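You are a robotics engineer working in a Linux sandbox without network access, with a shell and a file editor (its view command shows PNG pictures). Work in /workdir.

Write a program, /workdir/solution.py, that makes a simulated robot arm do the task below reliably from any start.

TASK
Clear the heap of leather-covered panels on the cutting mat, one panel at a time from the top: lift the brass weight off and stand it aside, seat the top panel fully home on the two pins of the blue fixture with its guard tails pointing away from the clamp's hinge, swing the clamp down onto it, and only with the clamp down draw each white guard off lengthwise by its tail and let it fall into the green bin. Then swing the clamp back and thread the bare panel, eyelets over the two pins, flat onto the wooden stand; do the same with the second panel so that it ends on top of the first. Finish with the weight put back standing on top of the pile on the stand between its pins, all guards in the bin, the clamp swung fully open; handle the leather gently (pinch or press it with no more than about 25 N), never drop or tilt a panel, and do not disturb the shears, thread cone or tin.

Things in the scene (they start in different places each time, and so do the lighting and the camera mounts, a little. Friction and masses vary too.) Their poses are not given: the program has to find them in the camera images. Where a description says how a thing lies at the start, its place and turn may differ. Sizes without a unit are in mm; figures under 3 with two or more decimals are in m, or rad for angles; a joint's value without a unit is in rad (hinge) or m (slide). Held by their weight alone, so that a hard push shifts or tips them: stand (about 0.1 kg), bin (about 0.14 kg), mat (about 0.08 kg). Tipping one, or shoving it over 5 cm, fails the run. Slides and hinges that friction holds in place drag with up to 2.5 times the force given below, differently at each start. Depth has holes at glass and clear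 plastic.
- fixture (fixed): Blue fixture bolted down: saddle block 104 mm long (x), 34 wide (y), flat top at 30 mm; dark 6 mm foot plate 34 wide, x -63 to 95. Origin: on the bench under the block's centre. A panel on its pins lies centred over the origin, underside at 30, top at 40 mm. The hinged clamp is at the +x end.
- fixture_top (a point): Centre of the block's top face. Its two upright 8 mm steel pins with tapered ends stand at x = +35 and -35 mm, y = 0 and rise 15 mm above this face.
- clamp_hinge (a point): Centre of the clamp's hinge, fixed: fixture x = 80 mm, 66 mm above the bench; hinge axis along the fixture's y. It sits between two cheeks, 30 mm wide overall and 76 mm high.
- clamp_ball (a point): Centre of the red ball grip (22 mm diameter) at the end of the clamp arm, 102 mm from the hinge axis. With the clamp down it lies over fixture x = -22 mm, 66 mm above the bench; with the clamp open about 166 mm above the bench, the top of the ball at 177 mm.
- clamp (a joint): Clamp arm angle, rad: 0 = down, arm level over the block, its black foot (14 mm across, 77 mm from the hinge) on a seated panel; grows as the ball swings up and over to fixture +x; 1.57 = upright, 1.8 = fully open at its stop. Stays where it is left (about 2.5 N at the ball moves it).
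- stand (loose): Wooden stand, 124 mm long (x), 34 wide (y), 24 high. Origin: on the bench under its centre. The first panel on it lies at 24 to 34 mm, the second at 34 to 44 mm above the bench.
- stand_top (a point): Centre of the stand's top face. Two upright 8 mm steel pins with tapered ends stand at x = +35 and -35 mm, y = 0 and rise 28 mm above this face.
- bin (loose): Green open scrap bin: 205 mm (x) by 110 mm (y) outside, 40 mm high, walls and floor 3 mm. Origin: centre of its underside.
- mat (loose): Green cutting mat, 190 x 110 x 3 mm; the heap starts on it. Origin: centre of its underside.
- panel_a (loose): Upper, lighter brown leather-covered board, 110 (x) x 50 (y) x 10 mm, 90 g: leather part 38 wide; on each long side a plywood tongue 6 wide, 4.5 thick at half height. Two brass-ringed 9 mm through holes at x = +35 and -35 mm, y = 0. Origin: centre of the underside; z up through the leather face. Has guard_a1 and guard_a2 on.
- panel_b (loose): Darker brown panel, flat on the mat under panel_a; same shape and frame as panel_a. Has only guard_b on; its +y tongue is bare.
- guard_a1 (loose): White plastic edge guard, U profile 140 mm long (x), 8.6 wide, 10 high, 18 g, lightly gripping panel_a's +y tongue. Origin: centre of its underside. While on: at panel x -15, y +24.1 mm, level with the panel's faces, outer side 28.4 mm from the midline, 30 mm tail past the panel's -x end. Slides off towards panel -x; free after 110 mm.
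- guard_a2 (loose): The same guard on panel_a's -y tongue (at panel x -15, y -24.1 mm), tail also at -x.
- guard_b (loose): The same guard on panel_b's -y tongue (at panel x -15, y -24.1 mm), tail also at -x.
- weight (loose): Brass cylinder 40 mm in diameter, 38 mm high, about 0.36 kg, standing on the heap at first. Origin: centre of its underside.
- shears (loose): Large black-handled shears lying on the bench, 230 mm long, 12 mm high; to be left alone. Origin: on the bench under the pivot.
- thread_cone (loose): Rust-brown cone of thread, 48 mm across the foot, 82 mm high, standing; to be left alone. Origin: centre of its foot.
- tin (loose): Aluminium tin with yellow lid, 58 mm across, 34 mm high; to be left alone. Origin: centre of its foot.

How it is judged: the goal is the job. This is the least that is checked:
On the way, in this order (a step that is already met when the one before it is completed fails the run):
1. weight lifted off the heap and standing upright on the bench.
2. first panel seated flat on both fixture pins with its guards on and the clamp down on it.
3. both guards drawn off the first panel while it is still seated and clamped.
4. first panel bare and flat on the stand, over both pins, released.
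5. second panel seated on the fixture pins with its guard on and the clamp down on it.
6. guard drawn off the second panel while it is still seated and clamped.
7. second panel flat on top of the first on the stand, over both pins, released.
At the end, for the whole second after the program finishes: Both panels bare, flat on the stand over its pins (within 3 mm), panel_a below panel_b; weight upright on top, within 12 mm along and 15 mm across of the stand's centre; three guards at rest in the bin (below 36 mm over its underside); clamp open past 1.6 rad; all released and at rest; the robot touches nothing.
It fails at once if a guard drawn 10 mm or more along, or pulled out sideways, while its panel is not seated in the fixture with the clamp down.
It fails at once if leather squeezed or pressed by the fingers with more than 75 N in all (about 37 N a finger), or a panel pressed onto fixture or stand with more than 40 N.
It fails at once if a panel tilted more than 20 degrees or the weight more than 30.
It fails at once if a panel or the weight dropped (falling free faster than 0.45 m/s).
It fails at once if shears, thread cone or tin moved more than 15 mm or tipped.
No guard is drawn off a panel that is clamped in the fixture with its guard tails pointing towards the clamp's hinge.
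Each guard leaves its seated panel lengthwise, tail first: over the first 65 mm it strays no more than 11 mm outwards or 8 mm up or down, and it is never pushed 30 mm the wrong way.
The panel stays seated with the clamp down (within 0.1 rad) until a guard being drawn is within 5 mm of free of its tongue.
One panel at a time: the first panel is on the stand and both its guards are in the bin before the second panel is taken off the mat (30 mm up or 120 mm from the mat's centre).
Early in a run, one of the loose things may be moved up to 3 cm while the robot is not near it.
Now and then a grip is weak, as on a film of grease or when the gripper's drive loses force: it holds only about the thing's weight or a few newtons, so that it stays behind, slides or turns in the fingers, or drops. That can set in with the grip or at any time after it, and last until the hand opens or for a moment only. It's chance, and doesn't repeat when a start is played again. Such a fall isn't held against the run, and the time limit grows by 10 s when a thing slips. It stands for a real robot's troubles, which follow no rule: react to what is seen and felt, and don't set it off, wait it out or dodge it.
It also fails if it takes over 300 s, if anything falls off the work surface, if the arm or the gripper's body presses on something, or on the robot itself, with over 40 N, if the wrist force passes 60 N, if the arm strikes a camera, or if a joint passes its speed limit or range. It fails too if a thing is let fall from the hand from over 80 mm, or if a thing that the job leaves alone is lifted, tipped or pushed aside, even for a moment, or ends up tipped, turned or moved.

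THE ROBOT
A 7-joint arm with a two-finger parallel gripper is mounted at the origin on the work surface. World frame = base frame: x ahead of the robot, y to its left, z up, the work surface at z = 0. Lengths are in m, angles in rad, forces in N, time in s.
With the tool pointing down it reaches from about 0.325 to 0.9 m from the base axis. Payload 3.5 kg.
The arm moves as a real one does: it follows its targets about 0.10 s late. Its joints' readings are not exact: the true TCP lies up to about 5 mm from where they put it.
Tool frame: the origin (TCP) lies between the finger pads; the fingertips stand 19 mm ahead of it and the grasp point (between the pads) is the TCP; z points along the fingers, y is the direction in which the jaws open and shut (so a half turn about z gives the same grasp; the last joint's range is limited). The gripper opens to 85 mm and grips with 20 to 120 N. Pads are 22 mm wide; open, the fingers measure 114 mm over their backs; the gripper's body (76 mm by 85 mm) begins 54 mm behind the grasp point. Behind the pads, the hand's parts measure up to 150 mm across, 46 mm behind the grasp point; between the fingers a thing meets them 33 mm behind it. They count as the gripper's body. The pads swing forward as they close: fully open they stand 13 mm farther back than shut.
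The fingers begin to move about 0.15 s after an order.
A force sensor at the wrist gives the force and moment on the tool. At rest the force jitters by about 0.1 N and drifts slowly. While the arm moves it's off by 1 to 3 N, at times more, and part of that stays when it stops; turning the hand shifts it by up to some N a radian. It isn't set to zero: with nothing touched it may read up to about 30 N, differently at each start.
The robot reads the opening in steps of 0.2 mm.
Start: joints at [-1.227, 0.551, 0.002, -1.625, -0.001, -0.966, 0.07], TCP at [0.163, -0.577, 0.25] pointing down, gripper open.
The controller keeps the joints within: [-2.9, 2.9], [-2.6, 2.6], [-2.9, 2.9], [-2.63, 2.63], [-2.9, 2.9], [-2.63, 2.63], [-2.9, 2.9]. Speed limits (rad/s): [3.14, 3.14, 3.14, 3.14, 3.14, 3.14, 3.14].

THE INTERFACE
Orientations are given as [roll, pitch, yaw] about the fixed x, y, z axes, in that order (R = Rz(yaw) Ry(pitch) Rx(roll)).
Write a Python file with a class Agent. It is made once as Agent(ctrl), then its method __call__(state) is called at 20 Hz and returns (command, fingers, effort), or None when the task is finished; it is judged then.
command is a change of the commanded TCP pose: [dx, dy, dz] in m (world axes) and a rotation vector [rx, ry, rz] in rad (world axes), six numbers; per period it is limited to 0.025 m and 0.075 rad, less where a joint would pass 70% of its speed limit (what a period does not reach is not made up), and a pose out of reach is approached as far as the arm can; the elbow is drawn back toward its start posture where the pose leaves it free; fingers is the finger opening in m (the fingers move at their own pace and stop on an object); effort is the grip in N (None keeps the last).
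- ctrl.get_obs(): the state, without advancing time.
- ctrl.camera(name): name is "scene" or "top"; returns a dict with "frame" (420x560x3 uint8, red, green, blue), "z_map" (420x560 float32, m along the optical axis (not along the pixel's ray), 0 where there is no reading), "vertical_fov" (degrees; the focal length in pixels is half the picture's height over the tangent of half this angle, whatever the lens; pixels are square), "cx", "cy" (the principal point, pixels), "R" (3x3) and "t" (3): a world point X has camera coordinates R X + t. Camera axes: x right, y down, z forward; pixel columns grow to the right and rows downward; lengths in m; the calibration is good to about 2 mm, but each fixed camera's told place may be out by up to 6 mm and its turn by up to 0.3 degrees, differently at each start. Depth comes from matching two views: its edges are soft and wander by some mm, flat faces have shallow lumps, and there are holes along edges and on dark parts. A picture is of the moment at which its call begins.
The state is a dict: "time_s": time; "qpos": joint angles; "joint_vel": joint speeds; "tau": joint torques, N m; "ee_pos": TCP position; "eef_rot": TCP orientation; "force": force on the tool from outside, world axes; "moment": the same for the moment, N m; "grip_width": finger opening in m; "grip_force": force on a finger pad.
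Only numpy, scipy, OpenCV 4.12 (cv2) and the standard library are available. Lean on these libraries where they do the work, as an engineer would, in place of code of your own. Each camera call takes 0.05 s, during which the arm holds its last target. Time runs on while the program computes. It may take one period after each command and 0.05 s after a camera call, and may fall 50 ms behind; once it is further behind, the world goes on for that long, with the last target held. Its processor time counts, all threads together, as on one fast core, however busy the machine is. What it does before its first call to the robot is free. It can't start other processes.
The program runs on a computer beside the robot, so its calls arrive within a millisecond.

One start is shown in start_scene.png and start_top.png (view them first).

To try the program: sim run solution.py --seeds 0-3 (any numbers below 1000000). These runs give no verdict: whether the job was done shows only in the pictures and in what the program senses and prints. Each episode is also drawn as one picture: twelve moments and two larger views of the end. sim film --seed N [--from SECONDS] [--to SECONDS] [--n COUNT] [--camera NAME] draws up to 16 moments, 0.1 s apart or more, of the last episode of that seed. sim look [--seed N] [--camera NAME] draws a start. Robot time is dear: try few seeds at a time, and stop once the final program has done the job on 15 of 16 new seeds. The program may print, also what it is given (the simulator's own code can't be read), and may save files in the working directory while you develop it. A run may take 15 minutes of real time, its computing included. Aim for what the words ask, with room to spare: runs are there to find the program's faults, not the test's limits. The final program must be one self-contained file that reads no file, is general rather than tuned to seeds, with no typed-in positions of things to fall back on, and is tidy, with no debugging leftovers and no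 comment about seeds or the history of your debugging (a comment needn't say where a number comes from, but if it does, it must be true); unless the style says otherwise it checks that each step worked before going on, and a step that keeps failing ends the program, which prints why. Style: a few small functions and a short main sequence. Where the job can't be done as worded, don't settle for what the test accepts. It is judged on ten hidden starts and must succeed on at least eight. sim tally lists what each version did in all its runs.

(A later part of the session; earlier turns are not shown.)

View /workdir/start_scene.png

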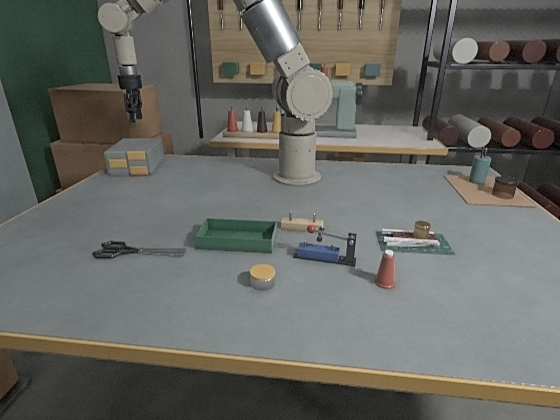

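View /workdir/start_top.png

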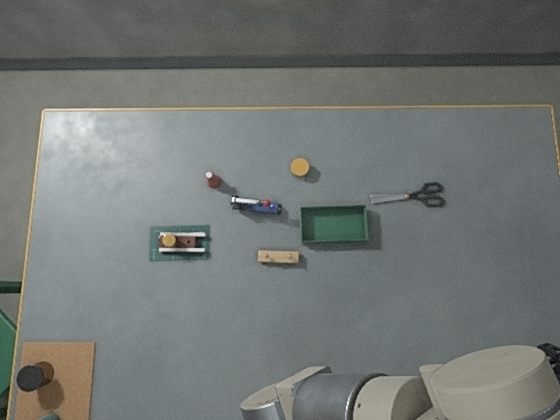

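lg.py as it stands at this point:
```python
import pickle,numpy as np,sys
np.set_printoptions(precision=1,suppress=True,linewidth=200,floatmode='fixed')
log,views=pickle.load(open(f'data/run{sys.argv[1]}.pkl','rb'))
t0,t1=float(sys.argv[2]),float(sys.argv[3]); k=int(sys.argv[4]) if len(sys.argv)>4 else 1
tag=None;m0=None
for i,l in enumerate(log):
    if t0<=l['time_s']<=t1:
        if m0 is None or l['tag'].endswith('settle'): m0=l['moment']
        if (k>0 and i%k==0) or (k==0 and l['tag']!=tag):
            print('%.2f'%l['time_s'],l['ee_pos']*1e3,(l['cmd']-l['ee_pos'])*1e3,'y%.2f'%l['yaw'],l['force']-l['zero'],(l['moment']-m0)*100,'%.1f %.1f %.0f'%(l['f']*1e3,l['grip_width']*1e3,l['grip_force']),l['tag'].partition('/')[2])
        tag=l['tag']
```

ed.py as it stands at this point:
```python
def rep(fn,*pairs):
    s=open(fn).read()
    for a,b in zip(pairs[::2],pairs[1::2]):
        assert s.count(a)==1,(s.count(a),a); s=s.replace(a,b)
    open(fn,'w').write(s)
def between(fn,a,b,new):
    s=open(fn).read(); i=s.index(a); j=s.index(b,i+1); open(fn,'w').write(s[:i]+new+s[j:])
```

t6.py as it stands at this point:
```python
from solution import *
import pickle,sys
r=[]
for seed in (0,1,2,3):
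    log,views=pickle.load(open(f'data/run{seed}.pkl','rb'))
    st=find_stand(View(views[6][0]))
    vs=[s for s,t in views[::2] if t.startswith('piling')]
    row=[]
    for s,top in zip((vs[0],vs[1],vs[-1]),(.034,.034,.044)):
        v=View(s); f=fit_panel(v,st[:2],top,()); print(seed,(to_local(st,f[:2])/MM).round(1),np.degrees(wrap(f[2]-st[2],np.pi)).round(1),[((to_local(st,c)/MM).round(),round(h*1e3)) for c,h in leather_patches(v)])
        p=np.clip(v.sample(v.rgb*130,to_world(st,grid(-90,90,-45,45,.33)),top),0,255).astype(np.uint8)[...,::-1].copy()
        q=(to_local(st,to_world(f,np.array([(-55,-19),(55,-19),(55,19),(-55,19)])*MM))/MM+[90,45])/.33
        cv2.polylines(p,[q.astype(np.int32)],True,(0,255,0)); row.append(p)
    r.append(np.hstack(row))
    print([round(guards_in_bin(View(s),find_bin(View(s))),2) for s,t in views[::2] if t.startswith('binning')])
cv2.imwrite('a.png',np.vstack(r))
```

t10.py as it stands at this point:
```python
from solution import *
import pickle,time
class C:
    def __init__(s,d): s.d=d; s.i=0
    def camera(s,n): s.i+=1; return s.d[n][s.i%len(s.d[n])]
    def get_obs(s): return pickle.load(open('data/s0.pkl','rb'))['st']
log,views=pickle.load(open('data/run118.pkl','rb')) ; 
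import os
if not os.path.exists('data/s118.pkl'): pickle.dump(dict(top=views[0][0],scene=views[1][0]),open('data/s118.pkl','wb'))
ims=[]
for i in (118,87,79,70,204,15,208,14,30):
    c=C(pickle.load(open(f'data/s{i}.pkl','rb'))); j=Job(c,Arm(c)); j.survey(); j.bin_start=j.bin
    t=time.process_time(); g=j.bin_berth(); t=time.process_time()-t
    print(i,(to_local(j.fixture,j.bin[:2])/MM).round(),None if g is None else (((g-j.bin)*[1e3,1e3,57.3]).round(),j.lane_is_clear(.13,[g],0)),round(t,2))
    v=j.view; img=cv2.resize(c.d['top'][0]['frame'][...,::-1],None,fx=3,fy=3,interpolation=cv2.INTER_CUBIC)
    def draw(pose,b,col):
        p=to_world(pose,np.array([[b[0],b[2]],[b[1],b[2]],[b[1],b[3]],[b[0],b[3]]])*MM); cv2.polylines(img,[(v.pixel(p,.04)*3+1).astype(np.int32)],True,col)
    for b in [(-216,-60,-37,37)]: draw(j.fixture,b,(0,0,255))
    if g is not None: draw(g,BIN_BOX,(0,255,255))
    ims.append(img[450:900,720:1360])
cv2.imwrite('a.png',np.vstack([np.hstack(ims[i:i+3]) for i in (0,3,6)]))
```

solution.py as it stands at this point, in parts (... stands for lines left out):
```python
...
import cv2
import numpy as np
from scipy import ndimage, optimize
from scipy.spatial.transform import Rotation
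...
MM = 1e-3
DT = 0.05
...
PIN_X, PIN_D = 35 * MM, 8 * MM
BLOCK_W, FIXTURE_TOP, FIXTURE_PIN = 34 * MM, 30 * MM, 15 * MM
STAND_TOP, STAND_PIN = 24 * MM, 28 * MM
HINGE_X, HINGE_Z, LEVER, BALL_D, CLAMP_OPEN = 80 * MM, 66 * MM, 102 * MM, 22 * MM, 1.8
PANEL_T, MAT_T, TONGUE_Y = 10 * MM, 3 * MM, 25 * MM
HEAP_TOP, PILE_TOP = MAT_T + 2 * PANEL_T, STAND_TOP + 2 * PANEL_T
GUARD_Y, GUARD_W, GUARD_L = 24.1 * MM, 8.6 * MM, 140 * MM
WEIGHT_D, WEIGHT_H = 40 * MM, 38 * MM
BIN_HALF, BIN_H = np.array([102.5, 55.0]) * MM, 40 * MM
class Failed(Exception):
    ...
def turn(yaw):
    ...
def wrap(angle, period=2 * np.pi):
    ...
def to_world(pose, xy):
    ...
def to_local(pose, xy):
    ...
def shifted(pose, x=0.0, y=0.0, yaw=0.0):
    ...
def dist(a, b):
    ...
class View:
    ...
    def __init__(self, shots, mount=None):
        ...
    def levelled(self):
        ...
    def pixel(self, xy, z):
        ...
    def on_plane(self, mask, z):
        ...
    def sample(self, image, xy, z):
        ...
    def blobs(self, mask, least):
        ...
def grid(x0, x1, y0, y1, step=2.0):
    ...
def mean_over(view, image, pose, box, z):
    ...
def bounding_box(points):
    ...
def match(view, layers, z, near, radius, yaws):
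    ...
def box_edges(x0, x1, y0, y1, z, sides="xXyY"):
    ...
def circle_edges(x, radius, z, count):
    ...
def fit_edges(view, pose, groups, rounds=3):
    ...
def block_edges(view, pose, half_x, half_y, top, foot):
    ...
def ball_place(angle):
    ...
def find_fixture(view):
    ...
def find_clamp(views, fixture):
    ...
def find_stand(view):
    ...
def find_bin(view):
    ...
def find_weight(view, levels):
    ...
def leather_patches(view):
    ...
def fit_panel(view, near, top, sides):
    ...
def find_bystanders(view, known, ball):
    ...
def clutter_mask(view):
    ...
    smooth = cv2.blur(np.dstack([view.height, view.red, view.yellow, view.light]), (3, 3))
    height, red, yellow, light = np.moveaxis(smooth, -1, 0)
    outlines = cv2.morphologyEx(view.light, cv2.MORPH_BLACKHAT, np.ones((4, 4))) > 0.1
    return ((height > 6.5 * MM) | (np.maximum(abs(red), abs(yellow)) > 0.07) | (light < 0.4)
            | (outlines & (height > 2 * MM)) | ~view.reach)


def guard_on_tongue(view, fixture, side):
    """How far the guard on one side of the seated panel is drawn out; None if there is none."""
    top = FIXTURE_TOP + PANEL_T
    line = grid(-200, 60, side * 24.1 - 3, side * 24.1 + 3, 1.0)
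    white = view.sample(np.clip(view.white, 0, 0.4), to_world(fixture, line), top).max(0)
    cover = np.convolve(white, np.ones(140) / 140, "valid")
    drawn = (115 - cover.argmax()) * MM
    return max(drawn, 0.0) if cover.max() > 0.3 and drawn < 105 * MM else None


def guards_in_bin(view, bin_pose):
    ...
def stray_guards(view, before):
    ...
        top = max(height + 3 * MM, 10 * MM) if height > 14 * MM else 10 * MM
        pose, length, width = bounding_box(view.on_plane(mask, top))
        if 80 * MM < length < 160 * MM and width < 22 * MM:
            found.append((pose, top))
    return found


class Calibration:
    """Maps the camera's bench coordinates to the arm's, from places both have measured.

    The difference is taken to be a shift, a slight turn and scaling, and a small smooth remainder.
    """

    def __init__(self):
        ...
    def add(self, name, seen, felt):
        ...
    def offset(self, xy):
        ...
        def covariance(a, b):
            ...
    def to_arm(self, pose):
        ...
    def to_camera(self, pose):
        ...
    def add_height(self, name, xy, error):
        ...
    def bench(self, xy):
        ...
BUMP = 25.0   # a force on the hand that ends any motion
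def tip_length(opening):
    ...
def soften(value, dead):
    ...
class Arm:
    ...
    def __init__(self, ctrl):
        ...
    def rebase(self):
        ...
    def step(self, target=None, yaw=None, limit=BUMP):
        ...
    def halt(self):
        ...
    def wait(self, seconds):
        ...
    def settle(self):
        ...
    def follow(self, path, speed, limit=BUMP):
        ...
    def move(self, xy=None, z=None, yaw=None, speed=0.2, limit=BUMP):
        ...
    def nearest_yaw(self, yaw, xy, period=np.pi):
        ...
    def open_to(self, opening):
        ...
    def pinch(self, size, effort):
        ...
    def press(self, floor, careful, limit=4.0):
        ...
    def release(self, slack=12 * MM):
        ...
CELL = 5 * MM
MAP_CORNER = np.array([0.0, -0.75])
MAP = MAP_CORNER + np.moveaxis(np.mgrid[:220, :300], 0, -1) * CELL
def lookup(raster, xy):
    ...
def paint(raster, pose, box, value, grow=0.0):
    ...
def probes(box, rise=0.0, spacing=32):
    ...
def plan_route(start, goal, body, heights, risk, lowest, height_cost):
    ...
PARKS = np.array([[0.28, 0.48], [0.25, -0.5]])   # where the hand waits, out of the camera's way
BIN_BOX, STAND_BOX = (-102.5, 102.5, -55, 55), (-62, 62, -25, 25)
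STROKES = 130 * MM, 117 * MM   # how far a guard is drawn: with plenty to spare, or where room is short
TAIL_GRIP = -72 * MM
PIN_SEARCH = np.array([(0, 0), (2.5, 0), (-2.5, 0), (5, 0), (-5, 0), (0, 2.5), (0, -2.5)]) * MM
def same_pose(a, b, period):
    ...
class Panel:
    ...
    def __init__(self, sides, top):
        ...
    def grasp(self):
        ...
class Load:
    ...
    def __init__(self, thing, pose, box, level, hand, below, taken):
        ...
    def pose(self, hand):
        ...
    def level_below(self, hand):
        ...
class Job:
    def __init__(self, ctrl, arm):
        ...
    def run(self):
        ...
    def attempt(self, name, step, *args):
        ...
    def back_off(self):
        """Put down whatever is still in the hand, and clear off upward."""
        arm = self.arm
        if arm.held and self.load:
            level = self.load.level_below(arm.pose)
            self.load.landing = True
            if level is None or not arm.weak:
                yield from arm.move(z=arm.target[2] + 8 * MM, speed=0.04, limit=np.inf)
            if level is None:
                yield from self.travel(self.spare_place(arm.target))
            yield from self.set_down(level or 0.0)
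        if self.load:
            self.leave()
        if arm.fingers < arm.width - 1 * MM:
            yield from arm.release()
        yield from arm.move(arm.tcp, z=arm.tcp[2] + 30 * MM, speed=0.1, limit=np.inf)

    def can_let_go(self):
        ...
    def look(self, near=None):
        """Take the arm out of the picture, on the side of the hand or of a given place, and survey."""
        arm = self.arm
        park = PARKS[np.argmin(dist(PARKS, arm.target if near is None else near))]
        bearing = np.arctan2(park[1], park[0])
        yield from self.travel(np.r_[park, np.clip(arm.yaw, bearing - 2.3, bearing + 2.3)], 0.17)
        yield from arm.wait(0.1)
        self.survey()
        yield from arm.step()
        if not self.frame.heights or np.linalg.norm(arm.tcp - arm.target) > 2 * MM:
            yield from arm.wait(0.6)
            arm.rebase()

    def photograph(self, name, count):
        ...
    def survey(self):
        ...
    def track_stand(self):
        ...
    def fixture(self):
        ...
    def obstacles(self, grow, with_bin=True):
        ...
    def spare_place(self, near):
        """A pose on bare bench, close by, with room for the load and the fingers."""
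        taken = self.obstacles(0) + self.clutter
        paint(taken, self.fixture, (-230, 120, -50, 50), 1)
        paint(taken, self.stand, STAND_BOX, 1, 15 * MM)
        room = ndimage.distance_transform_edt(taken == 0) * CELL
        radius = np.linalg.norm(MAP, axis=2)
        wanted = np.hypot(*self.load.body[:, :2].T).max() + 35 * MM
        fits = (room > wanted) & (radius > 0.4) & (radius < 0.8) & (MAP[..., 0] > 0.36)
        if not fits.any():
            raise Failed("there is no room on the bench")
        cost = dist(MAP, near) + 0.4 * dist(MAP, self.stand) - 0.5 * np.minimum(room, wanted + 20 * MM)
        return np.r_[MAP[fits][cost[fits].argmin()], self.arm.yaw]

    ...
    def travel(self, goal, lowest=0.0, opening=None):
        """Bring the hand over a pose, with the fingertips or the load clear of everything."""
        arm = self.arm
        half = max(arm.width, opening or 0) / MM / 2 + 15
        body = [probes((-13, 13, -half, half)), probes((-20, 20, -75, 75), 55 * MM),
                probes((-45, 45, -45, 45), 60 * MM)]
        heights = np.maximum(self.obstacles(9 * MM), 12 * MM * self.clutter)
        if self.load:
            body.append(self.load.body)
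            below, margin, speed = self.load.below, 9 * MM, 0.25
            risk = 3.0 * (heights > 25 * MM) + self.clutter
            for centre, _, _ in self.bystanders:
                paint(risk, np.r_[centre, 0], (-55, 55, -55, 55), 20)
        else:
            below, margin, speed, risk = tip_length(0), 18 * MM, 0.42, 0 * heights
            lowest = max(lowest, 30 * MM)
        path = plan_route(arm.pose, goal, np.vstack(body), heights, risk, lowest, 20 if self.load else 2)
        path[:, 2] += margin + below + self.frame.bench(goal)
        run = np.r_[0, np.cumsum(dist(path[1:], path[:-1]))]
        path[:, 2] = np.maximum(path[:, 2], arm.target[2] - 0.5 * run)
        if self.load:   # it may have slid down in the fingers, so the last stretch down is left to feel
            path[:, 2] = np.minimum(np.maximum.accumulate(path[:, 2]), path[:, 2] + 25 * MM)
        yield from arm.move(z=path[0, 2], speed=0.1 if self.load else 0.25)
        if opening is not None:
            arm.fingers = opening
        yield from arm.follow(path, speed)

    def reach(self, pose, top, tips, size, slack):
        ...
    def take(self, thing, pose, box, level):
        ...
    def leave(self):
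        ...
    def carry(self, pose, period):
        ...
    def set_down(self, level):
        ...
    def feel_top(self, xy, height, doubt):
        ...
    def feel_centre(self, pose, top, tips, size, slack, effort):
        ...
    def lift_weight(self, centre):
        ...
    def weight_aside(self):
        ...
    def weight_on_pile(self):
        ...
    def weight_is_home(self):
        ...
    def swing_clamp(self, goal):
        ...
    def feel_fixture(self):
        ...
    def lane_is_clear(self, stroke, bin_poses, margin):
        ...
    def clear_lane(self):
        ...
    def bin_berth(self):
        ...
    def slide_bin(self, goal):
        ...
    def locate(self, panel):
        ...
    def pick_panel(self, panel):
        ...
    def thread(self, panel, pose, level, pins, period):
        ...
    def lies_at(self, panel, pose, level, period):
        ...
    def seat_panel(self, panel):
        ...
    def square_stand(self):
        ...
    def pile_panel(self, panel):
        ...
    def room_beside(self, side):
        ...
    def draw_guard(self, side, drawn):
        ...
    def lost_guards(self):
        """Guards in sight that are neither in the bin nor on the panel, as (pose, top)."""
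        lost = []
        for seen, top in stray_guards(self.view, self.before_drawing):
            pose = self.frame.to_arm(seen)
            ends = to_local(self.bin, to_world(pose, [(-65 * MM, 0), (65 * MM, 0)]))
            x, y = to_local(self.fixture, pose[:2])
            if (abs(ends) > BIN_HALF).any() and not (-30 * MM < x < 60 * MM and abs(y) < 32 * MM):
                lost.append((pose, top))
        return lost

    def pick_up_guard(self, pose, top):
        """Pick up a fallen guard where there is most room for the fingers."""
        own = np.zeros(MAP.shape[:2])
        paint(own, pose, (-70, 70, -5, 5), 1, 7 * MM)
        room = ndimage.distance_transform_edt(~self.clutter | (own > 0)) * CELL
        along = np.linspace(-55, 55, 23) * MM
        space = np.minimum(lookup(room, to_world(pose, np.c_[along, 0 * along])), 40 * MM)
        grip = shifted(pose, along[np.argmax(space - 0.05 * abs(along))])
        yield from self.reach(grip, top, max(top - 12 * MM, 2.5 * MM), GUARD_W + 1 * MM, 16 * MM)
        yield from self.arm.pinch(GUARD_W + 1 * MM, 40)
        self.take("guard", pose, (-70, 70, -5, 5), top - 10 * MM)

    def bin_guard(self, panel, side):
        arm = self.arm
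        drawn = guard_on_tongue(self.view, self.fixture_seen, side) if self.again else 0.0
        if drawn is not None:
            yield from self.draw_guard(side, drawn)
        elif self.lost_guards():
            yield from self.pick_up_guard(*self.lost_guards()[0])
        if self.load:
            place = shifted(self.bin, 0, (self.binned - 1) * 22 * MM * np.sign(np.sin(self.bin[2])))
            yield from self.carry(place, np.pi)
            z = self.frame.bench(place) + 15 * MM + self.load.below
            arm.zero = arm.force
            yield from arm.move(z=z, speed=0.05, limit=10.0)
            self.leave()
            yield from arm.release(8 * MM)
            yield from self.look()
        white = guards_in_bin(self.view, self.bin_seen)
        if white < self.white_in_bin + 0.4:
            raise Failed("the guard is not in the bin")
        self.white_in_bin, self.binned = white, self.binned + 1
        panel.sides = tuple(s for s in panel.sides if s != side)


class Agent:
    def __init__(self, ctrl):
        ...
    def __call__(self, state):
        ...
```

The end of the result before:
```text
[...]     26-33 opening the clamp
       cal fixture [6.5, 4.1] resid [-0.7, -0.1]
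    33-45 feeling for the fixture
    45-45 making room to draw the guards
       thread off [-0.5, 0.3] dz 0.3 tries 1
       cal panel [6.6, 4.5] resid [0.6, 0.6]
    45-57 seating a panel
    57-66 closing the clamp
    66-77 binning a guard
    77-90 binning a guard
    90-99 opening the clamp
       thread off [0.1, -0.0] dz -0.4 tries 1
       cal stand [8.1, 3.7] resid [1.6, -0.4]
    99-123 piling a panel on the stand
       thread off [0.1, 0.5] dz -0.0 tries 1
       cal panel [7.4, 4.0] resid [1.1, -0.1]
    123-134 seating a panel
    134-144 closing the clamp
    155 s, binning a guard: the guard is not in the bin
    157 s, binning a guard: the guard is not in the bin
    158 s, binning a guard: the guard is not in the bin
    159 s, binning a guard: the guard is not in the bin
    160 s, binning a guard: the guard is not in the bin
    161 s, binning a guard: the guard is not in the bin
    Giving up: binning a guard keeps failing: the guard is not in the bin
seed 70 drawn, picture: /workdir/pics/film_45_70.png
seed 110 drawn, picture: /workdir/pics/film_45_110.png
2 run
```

```bash
cd /workdir; python3 - <<'E'
from solution import *
import pickle
r=[]
log,views=pickle.load(open('data/run124.pkl','rb')); vs=[s for s,t in views[::2] if t.startswith('binning')]; b=View(views[6][0]); v=View(vs[0]); f=find_fixture(b)
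print([guard_on_tongue(v,f,s) for s in(1,-1)],stray_guards(v,b))
r.append(vs[0][0]['frame'][150:280,200:440])
log,views=pickle.load(open('data/run110.pkl','rb')); vs=[s for s,t in views[::2] if t.startswith('binning')]
print([guards_in_bin(View(s),find_bin(View(s))) for s in vs]); r+= [vs[1][0]['frame'][150:280,200:440],vs[2][0]['frame'][150:280,200:440]]
log,views=pickle.load(open('data/run70.pkl','rb')); r.append(views[6][0][0]['frame'][150:280,200:440])
cv2.imwrite('a.png',cv2.resize(np.vstack([np.hstack(r[:2]),np.hstack(r[2:])])[...,::-1],None,fx=4,fy=4,interpolation=cv2.INTER_CUBIC))
E
python3 lg.py 124 71 80 0 | cut -c1-150;  python3 lg.py 110 148 153.2 3 | cut -c1-150
```

View /workdir/a.png

```text
[0.0, 0.0] [(array([0.72231079, 0.05354766, 1.60403848]), np.float32(0.032718077)), (array([0.67175018, 0.06754382, 1.6703747 ]), np.float32(0.035600387)), (array([0.59952783, 0.37054941, 1.76957722]), 0.01)]
[np.float64(0.9714285714285713), np.float64(1.8062111801242235), np.float64(1.0459627329192545), np.float64(0.9788819875776397), np.float64(0.9987577639751551), np.float64(1.0111801242236023), np.float64(0.9739130434782608), np.float64(1.0012422360248445)]
71.03 [ 655.0 -247.2   64.3] [-23.6 -24.1   9.2] y-1.57 [-0.3  0.1 -0.0] [0.0 0.0 0.0] 1.6 7.1 40 travel
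71.67 [ 539.6 -304.1   76.6] [-1.3  3.2 -2.8] y-1.64 [0.0 0.0 0.0] [ 6.3  8.9 -0.4] 1.6 7.1 40 
72.22 [ 540.4 -302.5  104.6] [-1.1 -0.2  2.1] y-1.64 [ 0.5 -1.0  0.4] [ 3.8  1.6 -0.1] 1.6 1.5 0 look/travel
74.38 [ 248.9 -499.6  207.1] [ 1.1 -0.4 -0.2] y-1.64 [-0.0 -1.5 -0.3] [-1.2  7.8 -0.7] 1.6 1.5 0 look
74.72 [ 250.2 -499.7  207.0] [-0.1 -0.1 -0.2] y-1.64 [ 0.6 -0.9 -0.4] [ 2.9  1.6 -0.7] 17.6 1.5 0 draw_guard/reach/travel
76.88 [673.3   1.8  78.6] [ 2.6 -1.9  2.5] y-1.46 [ 0.8  0.1 -0.7] [12.3 -0.4  0.3] 17.6 17.6 0 draw_guard/reach
77.97 [675.8  -0.1  50.9] [ 0.1 -0.0 -0.6] y-1.46 [-1.0 -0.1 -0.3] [0.0 0.0 0.0] 17.6 17.6 0 draw_guard/pinch/settle
78.33 [675.7  -0.1  49.7] [ 0.2 -0.0  0.6] y-1.46 [ 0.0 -0.0  0.0] [-0.1 -0.5  0.1] 16.3 17.6 0 draw_guard/pinch
79.28 [675.9  -0.1  50.2] [-0.0 -0.0  0.7] y-1.46 [-0.0  0.0  0.1] [-0.2 -0.1 -0.4] 1.6 1.5 0 
79.72 [676.9  -0.2  78.5] [-0.9  0.1  2.0] y-1.46 [-0.6  0.4  0.1] [-0.8 -0.6 -0.9] 1.6 1.5 0 look/travel
148.13 [700.9 -15.6  50.3] [-0.1 -9.9  0.0] y1.57 [0.2 0.1 0.4] [-1.1 -0.1 -0.0] 1.6 7.1 39 draw_guard
148.28 [700.7 -25.8  50.2] [ 0.1 -9.9  0.1] y1.57 [0.0 0.0 0.0] [-0.0 -1.1 -0.5] 1.6 7.1 39 draw_guard
148.43 [700.6 -36.0  50.3] [  0.1 -10.0   0.0] y1.57 [-0.2 -0.2 -0.2] [-1.7 -1.4 -0.4] 1.6 7.1 39 draw_guard
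148.58 [700.9 -46.3  50.8] [-0.3 -9.9 -0.5] y1.57 [-0.2 -0.2 -0.5] [-3.8 -0.9  0.2] 1.6 7.1 39 draw_guard
148.73 [700.8 -56.5  50.7] [ -0.2 -10.0  -0.4] y1.57 [ 0.4 -0.1 -0.3] [-3.1 -1.5  0.5] 1.6 7.1 39 draw_guard
148.88 [700.7 -66.9  50.4] [-0.1 -9.9 -0.1] y1.57 [-0.1 -0.1 -0.1] [-2.7 -0.6  0.2] 1.6 7.1 39 draw_guard
149.03 [700.6 -77.1  50.3] [-0.1 -4.8 -0.0] y1.57 [-0.0 -0.0 -0.2] [-4.4 -0.3  0.2] 1.6 7.1 39 draw_guard
149.18 [700.4 -82.9  50.3] [0.1 1.0 0.0] y1.57 [-0.2 -0.6 -0.2] [-8.4 -0.1  0.4] 1.6 7.1 39 draw_guard
149.33 [700.5 -82.0  50.3] [0.0 0.1 7.1] y1.57 [ 0.1 -0.2 -0.5] [-2.5 -1.3  0.1] 1.6 7.1 39 travel
149.48 [699.1 -81.7  55.7] [ 1.5 -0.2 12.8] y1.57 [-0.4  0.3 -1.4] [-1.1  2.7 -0.2] 1.6 7.1 39 travel
149.63 [702.1 -82.4  70.1] [-3.1 -0.4 -0.9] y1.57 [ 0.4 -0.1  0.6] [-3.8 -2.4  0.2] 1.6 7.1 39 travel
149.78 [699.5 -81.6  69.6] [-16.0 -10.9  -0.4] y1.56 [ 0.2 -0.1 -0.6] [-1.0 -4.2  0.0] 1.6 7.1 39 travel
149.93 [682.6 -90.2  67.6] [-28.8 -20.8   1.6] y1.56 [ 0.1  0.9 -0.7] [ 0.4 -5.5  0.3] 1.6 7.1 39 travel
150.08 [ 653.1 -110.3   69.0] [-30.5 -20.3   0.2] y1.55 [ 1.0 -0.5 -0.4] [-4.3  0.3  0.2] 1.6 7.1 39 travel
150.23 [ 622.3 -130.0   69.7] [-30.8 -19.9  -0.5] y1.55 [ 0.9 -0.9  0.0] [-4.1  0.1 -0.6] 1.6 7.1 39 travel
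150.38 [ 591.3 -149.6   69.9] [-31.1 -19.8  -0.8] y1.54 [-0.7  0.3 -0.1] [-3.5  0.2 -0.4] 1.6 7.1 39 travel
150.53 [ 560.4 -169.1   70.1] [-31.4 -19.7  -1.0] y1.54 [ 1.2 -0.9  0.5] [-3.0  0.1 -0.1] 1.6 7.1 39 travel
150.68 [ 529.5 -188.7   70.3] [-31.6 -19.6  -1.1] y1.53 [-0.3 -0.1 -0.6] [-3.5  0.1 -0.9] 1.6 7.1 39 travel
150.83 [ 498.6 -208.3   70.5] [-27.4 -16.7  -1.3] y1.53 [ 0.9 -1.7 -0.4] [-3.7  0.7 -0.7] 1.6 7.1 39 travel
150.98 [ 471.8 -225.4   70.7] [-10.0  -5.5  -1.6] y1.53 [-0.8 -0.9  0.2] [-8.1  8.1 -1.0] 1.6 7.1 39 travel
151.13 [ 462.8 -231.0   70.1] [-1.3 -0.0 -2.5] y1.53 [0.1 0.1 0.3] [-6.0  4.8 -1.2] 1.6 7.1 39 
151.28 [ 463.1 -231.1   68.3] [-1.6  0.0 -7.6] y1.53 [0.3 0.6 0.9] [-4.3  0.9 -0.9] 1.6 7.1 39 
151.43 [ 462.4 -230.8   60.5] [-0.9 -0.2 -7.1] y1.53 [0.8 0.4 0.7] [-3.1  0.5 -1.4] 1.6 7.1 39 
151.58 [ 461.7 -230.8   52.7] [-0.2 -0.2 -6.6] y1.53 [0.8 0.2 0.2] [-4.0 -0.1 -0.5] 1.6 7.1 39 
151.73 [ 461.7 -230.9   45.7] [-0.1 -0.1 -6.8] y1.53 [0.9 0.3 0.9] [-3.2 -0.1 -1.9] 1.6 7.1 39 
151.88 [ 461.4 -230.8   38.5] [ 0.1 -0.2 -3.3] y1.53 [0.6 0.0 0.6] [-4.1 -1.2 -0.7] 1.6 7.1 39 
152.03 [ 460.5 -230.5   34.6] [ 0.6 -0.3  1.6] y1.53 [ 0.5  0.5 -0.0] [-3.1  0.6 -1.4] 1.6 7.1 39 release
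152.18 [ 461.0 -230.7   35.7] [ 0.1 -0.0  0.7] y1.53 [0.4 0.4 0.4] [-3.1  0.4 -0.0] 15.1 7.1 39 release
152.33 [ 461.3 -230.7   36.4] [-0.2  0.0 -0.0] y1.53 [0.3 0.3 0.5] [-2.3 -0.3 -0.6] 15.1 13.0 0 release
152.48 [ 461.3 -230.7   36.7] [-0.2  0.0  4.9] y1.53 [0.4 0.3 0.5] [-2.9 -1.1 -0.9] 15.1 15.1 0 look/travel
152.63 [ 459.7 -230.0   41.3] [ 1.4 -0.7 25.8] y1.53 [-0.2  0.2 -0.9] [-1.9  0.7 -1.6] 15.1 15.1 0 look/travel
152.78 [ 460.0 -230.3   67.4] [ 1.1 -0.4 35.9] y1.53 [ 1.3 -0.2  0.1] [-3.2 -0.9 -0.6] 15.1 15.1 0 look/travel
152.93 [ 461.1 -230.6  105.0] [-0.0 -0.1 34.8] y1.53 [0.3 0.1 0.7] [-2.6 -0.0 -0.6] 15.1 15.1 0 look/travel
153.08 [ 461.0 -230.4  142.0] [ 0.1 -0.3 34.1] y1.53 [ 0.9 -0.1 -0.0] [-2.0  0.2 -1.1] 15.1 15.1 0 look/travel
```

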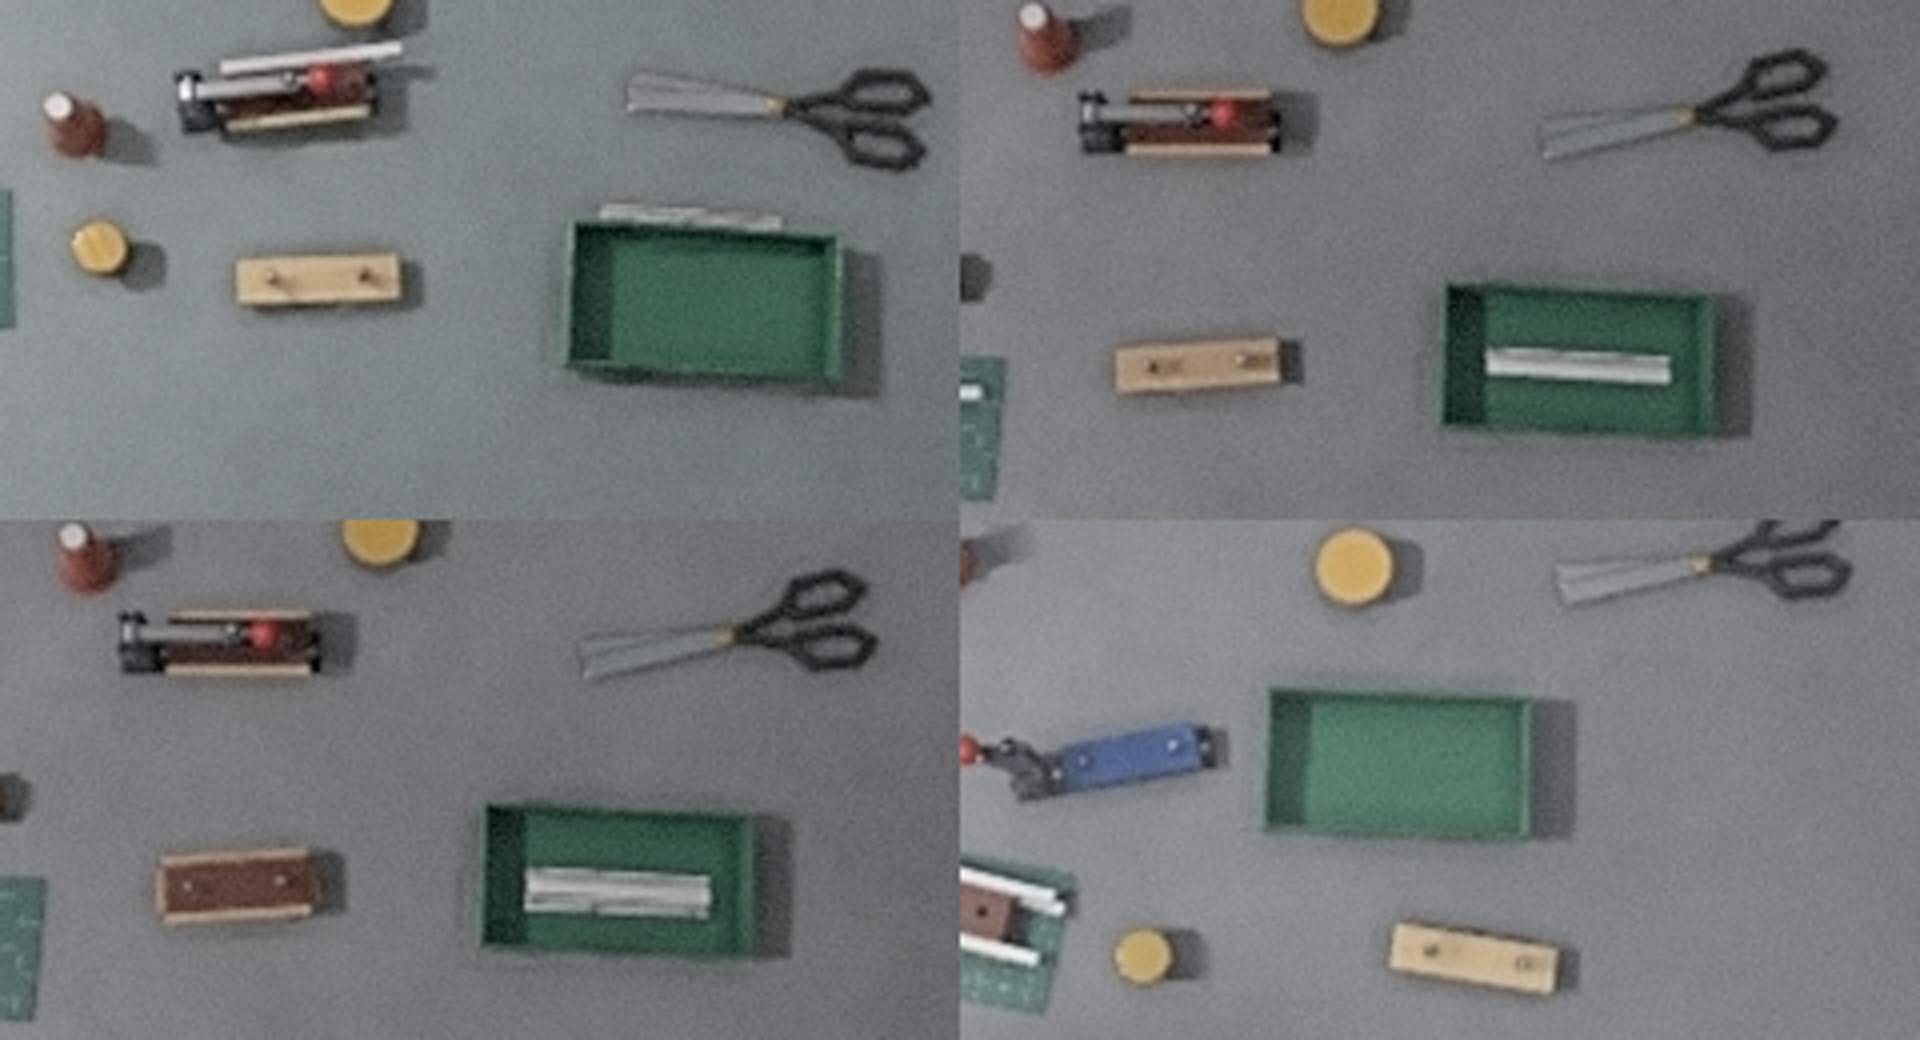

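```bash
cd /workdir; python3 - <<'E'
from ed import *
between('p1_vision.py','def guard_on_tongue','class Calibration','''def fresh_white(view, before):
    """How much of a thin, colourless thing each pixel shows that was not there in an earlier view."""
    gain = view.rgb.min(2) - before.rgb.min(2)
    return np.minimum(cv2.morphologyEx(gain, cv2.MORPH_TOPHAT, np.ones((9, 9))), np.minimum(gain, view.white))


def guard_on_tongue(view, before, fixture, side):
    """How far the guard on one side of the seated panel is drawn out; None if there is none."""
    line = grid(-200, -62, side * 24.1 - 2, side * 24.1 + 2, 1.0)
    white = view.sample(fresh_white(view, before), to_world(fixture, line), FIXTURE_TOP + PANEL_T).mean(0)[::-1]
    tail = 62 + np.argmax(np.r_[white, 0] < max(0.4 * np.median(white[:15]), 0.12))
    return max(tail - 85, 0) * MM if 76 < tail < 190 else None


def guards_in_bin(view, bin_pose):
    """Roughly the number of guards in the bin, from the area in it that is pale rather than green."""
    inside = to_world(bin_pose, grid(-96, 96, -48, 48))
    pale = (view.sample(view.red, inside, 13 * MM) > -0.15) & (view.sample(view.light, inside, 13 * MM) > 0.8)
    return pale.sum() * (2 * MM) ** 2 / (GUARD_L * 11 * MM)


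def stray_guards(view, before):
    """Pose and top height of each white bar that was not there in an earlier view."""
    fresh = (fresh_white(view, before) > 0.13) & (view.height < 0.06) & (view.red + view.yellow < 0.15)
    found = []
    for mask, height in view.blobs(cv2.morphologyEx(fresh.astype(np.uint8), cv2.MORPH_CLOSE, np.ones((3, 3))) > 0, 50):
        top = height + 3 * MM if height > 18 * MM else 10 * MM
        pose, length, width = bounding_box(view.on_plane(mask, top))
        if 100 * MM < length < 160 * MM and width < 22 * MM:
            found.append((pose, top))
    return found


''')
rep('p3_job.py','guard_on_tongue(self.view, self.fixture_seen, side)','guard_on_tongue(self.view, self.before_drawing, self.fixture_seen, side)',
'''            x, y = to_local(self.fixture, pose[:2])
            if (abs(ends) > BIN_HALF).any() and not (-30 * MM < x < 60 * MM and abs(y) < 32 * MM):''','''            if (abs(ends) > BIN_HALF).any() and min(dist(pose, p.pose) for p in self.panels) > 55 * MM:''',
'neither in the bin nor on the panel','neither in the bin nor on a panel',
'GUARD_W + 1 * MM, 16 * MM)','GUARD_W + 1 * MM, 11 * MM)')
between('p3_job.py','        if self.load:\n            place = shifted(self.bin','        self.white_in_bin, self.binned','''        released = self.load is not None
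        if released:
            yield from self.drop_in_bin()
            yield from self.look()
        white = guards_in_bin(self.view, self.bin_seen)
        on_another = released and self.binned and not self.lost_guards()
        if white < self.white_in_bin + 0.35 and not on_another:
            raise Failed("the guard is not in the bin")
''')
rep('p3_job.py','    def bin_guard(','''    def drop_in_bin(self):
        """Let the guard in the hand fall from just above the bin's floor, beside the others."""
        arm = self.arm
        place = shifted(self.bin, 0, (self.binned - 1) * 24 * MM * np.sign(np.sin(self.bin[2])))
        yield from self.carry(place, np.pi)
        z = self.frame.bench(place) + self.load.below
        arm.zero = arm.force
        yield from arm.move(z=z + 24 * MM, speed=0.06, limit=10.0)
        yield from arm.settle()
        yield from arm.press(z + 9 * MM, [(-1, z)])
        self.leave()
        yield from arm.release(8 * MM)

    def bin_guard(''','''        arm = self.arm
        drawn = guard_on''','''        drawn = guard_on''',
'''        paint(taken, self.stand, STAND_BOX, 1, 15 * MM)
''','''        paint(taken, self.stand, STAND_BOX, 1, 15 * MM)
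        if not self.lane_is_clear(STROKES[0], [self.bin], 0)[0]:
            paint(taken, self.bin, BIN_BOX, 1, 40 * MM)
''')
E
cat p1_vision.py p2_arm.py p3_job.py > solution.py; cat > t12.py <<'E'
from solution import *
import pickle
for seed in (124,110,14,181,0,1,2,3,30,32,41):
    log,views=pickle.load(open(f'data/run{seed}.pkl','rb')); vs=views[::2]; print(seed)
    for s,t in vs:
        if t.startswith(('feeling','making')): b=View(s); f=find_fixture(b)
        if t.startswith('piling'): b=View(s)
        if t.startswith('binning'):
            v=View(s); print('   ',[guard_on_tongue(v,b,f,k) for k in(1,-1)],round(guards_in_bin(v,find_bin(v)),2),[((to_local(f,p[:2])/MM).round().tolist(),round(float(h),3)) for p,h in stray_guards(v,b)])
class C:
    def __init__(s,d): s.d=d
    def camera(s,n): return s.d[n][0]
    def get_obs(s): return pickle.load(open('data/s0.pkl','rb'))['st']
log,views=pickle.load(open('data/run70.pkl','rb')); c=C(dict(top=views[6][0],scene=views[7][0])); j=Job(c,Arm(c)); j.survey(); j.bin_start=j.bin
print(j.bin_berth(),(to_local(j.fixture,j.bin[:2])/MM), to_local(j.bin,j.stand[:2])/MM,to_local(j.bin,j.weight)/MM)
E
python3 t12.py
```

```text
124
    [None, np.float64(0.0)] 0.0 [([-278.0, 127.0], 0.01)]
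    [None, np.float64(0.0)] 0.0 [([-293.0, 131.0], 0.01)]
    [None, np.float64(0.0)] 0.0 [([-293.0, 131.0], 0.01)]
    [None, np.float64(0.0)] 0.0 [([-293.0, 131.0], 0.01)]
    [None, np.float64(0.001)] 0.0 [([-293.0, 131.0], 0.01)]
110
    [None, np.float64(0.0)] 1.08 [([-295.0, 184.0], 0.01)]
    [None, None] 1.94 []
    [None, None] 2.98 [([-294.0, 205.0], 0.01)]
    [None, None] 3.01 [([-294.0, 204.0], 0.01)]
    [None, None] 3.0 []
    [None, None] 3.0 [([-293.0, 204.0], 0.01)]
    [None, None] 3.01 [([-313.0, 205.0], 0.01)]
    [None, None] 3.02 [([-313.0, 205.0], 0.01)]
14
    [0.0, np.float64(0.0)] 0.0 [([-15.0, 24.0], 0.034)]
    [None, np.float64(0.0)] 1.09 [([-214.0, 98.0], 0.01)]
    [None, np.float64(0.001)] 1.1 [([-215.0, 98.0], 0.01), ([-15.0, -24.0], 0.04)]
    [None, None] 1.91 []
    [None, None] 2.99 [([-218.0, 129.0], 0.01)]
181
    [None, np.float64(0.001)] 1.12 [([-208.0, 113.0], 0.01), ([199.0, 33.0], 0.01)]
    [None, np.float64(0.002)] 1.17 [([-208.0, 113.0], 0.01), ([-15.0, -21.0], 0.039), ([198.0, 30.0], 0.01)]
    [None, np.float64(0.002)] 1.16 [([-208.0, 113.0], 0.01), ([199.0, 33.0], 0.01)]
    [None, None] 2.3 [([199.0, 33.0], 0.01)]
    [None, None] 3.4 [([-210.0, 142.0], 0.01)]
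0
    [None, np.float64(0.002)] 1.29 [([41.0, 117.0], 0.01), ([210.0, 224.0], 0.01)]
    [None, None] 2.34 [([211.0, 223.0], 0.01)]
    [None, None] 3.48 [([38.0, 147.0], 0.01)]
1
    [None, 0.0] 0.97 [([111.0, 201.0], 0.01)]
    [None, None] 2.18 []
    [None, None] 3.18 []
2
    [None, np.float64(0.001)] 1.15 [([-31.0, 167.0], 0.01)]
    [None, None] 2.11 []
    [None, None] 3.1 [([-34.0, 202.0], 0.01)]
3
    [None, np.float64(0.0)] 1.11 [([-64.0, 256.0], 0.01)]
    [None, None] 2.27 []
    [None, None] 3.28 [([-65.0, 280.0], 0.01)]
30
    [None, np.float64(0.001)] 0.3 [([-209.0, 77.0], 0.01), ([254.0, 121.0], 0.01)]
    [None, None] 1.54 [([-227.0, 118.0], 0.01), ([-209.0, 77.0], 0.01), ([242.0, 49.0], 0.01)]
    [None, None] 2.48 [([-230.0, 129.0], 0.01)]
32
    [None, 0.0] 1.03 [([-254.0, 84.0], 0.01), ([-15.0, -24.0], 0.04)]
    [None, None] 1.81 []
    [None, None] 2.56 [([-263.0, 114.0], 0.01)]
41
    [None, 0.0] 1.19 [([-255.0, 239.0], 0.01), ([-13.0, -18.0], 0.042)]
    [None, None] 2.15 []
None [-205.47142495   48.37313009] [-59.69284737 144.00828893] [191.77223171 151.92031494]
```

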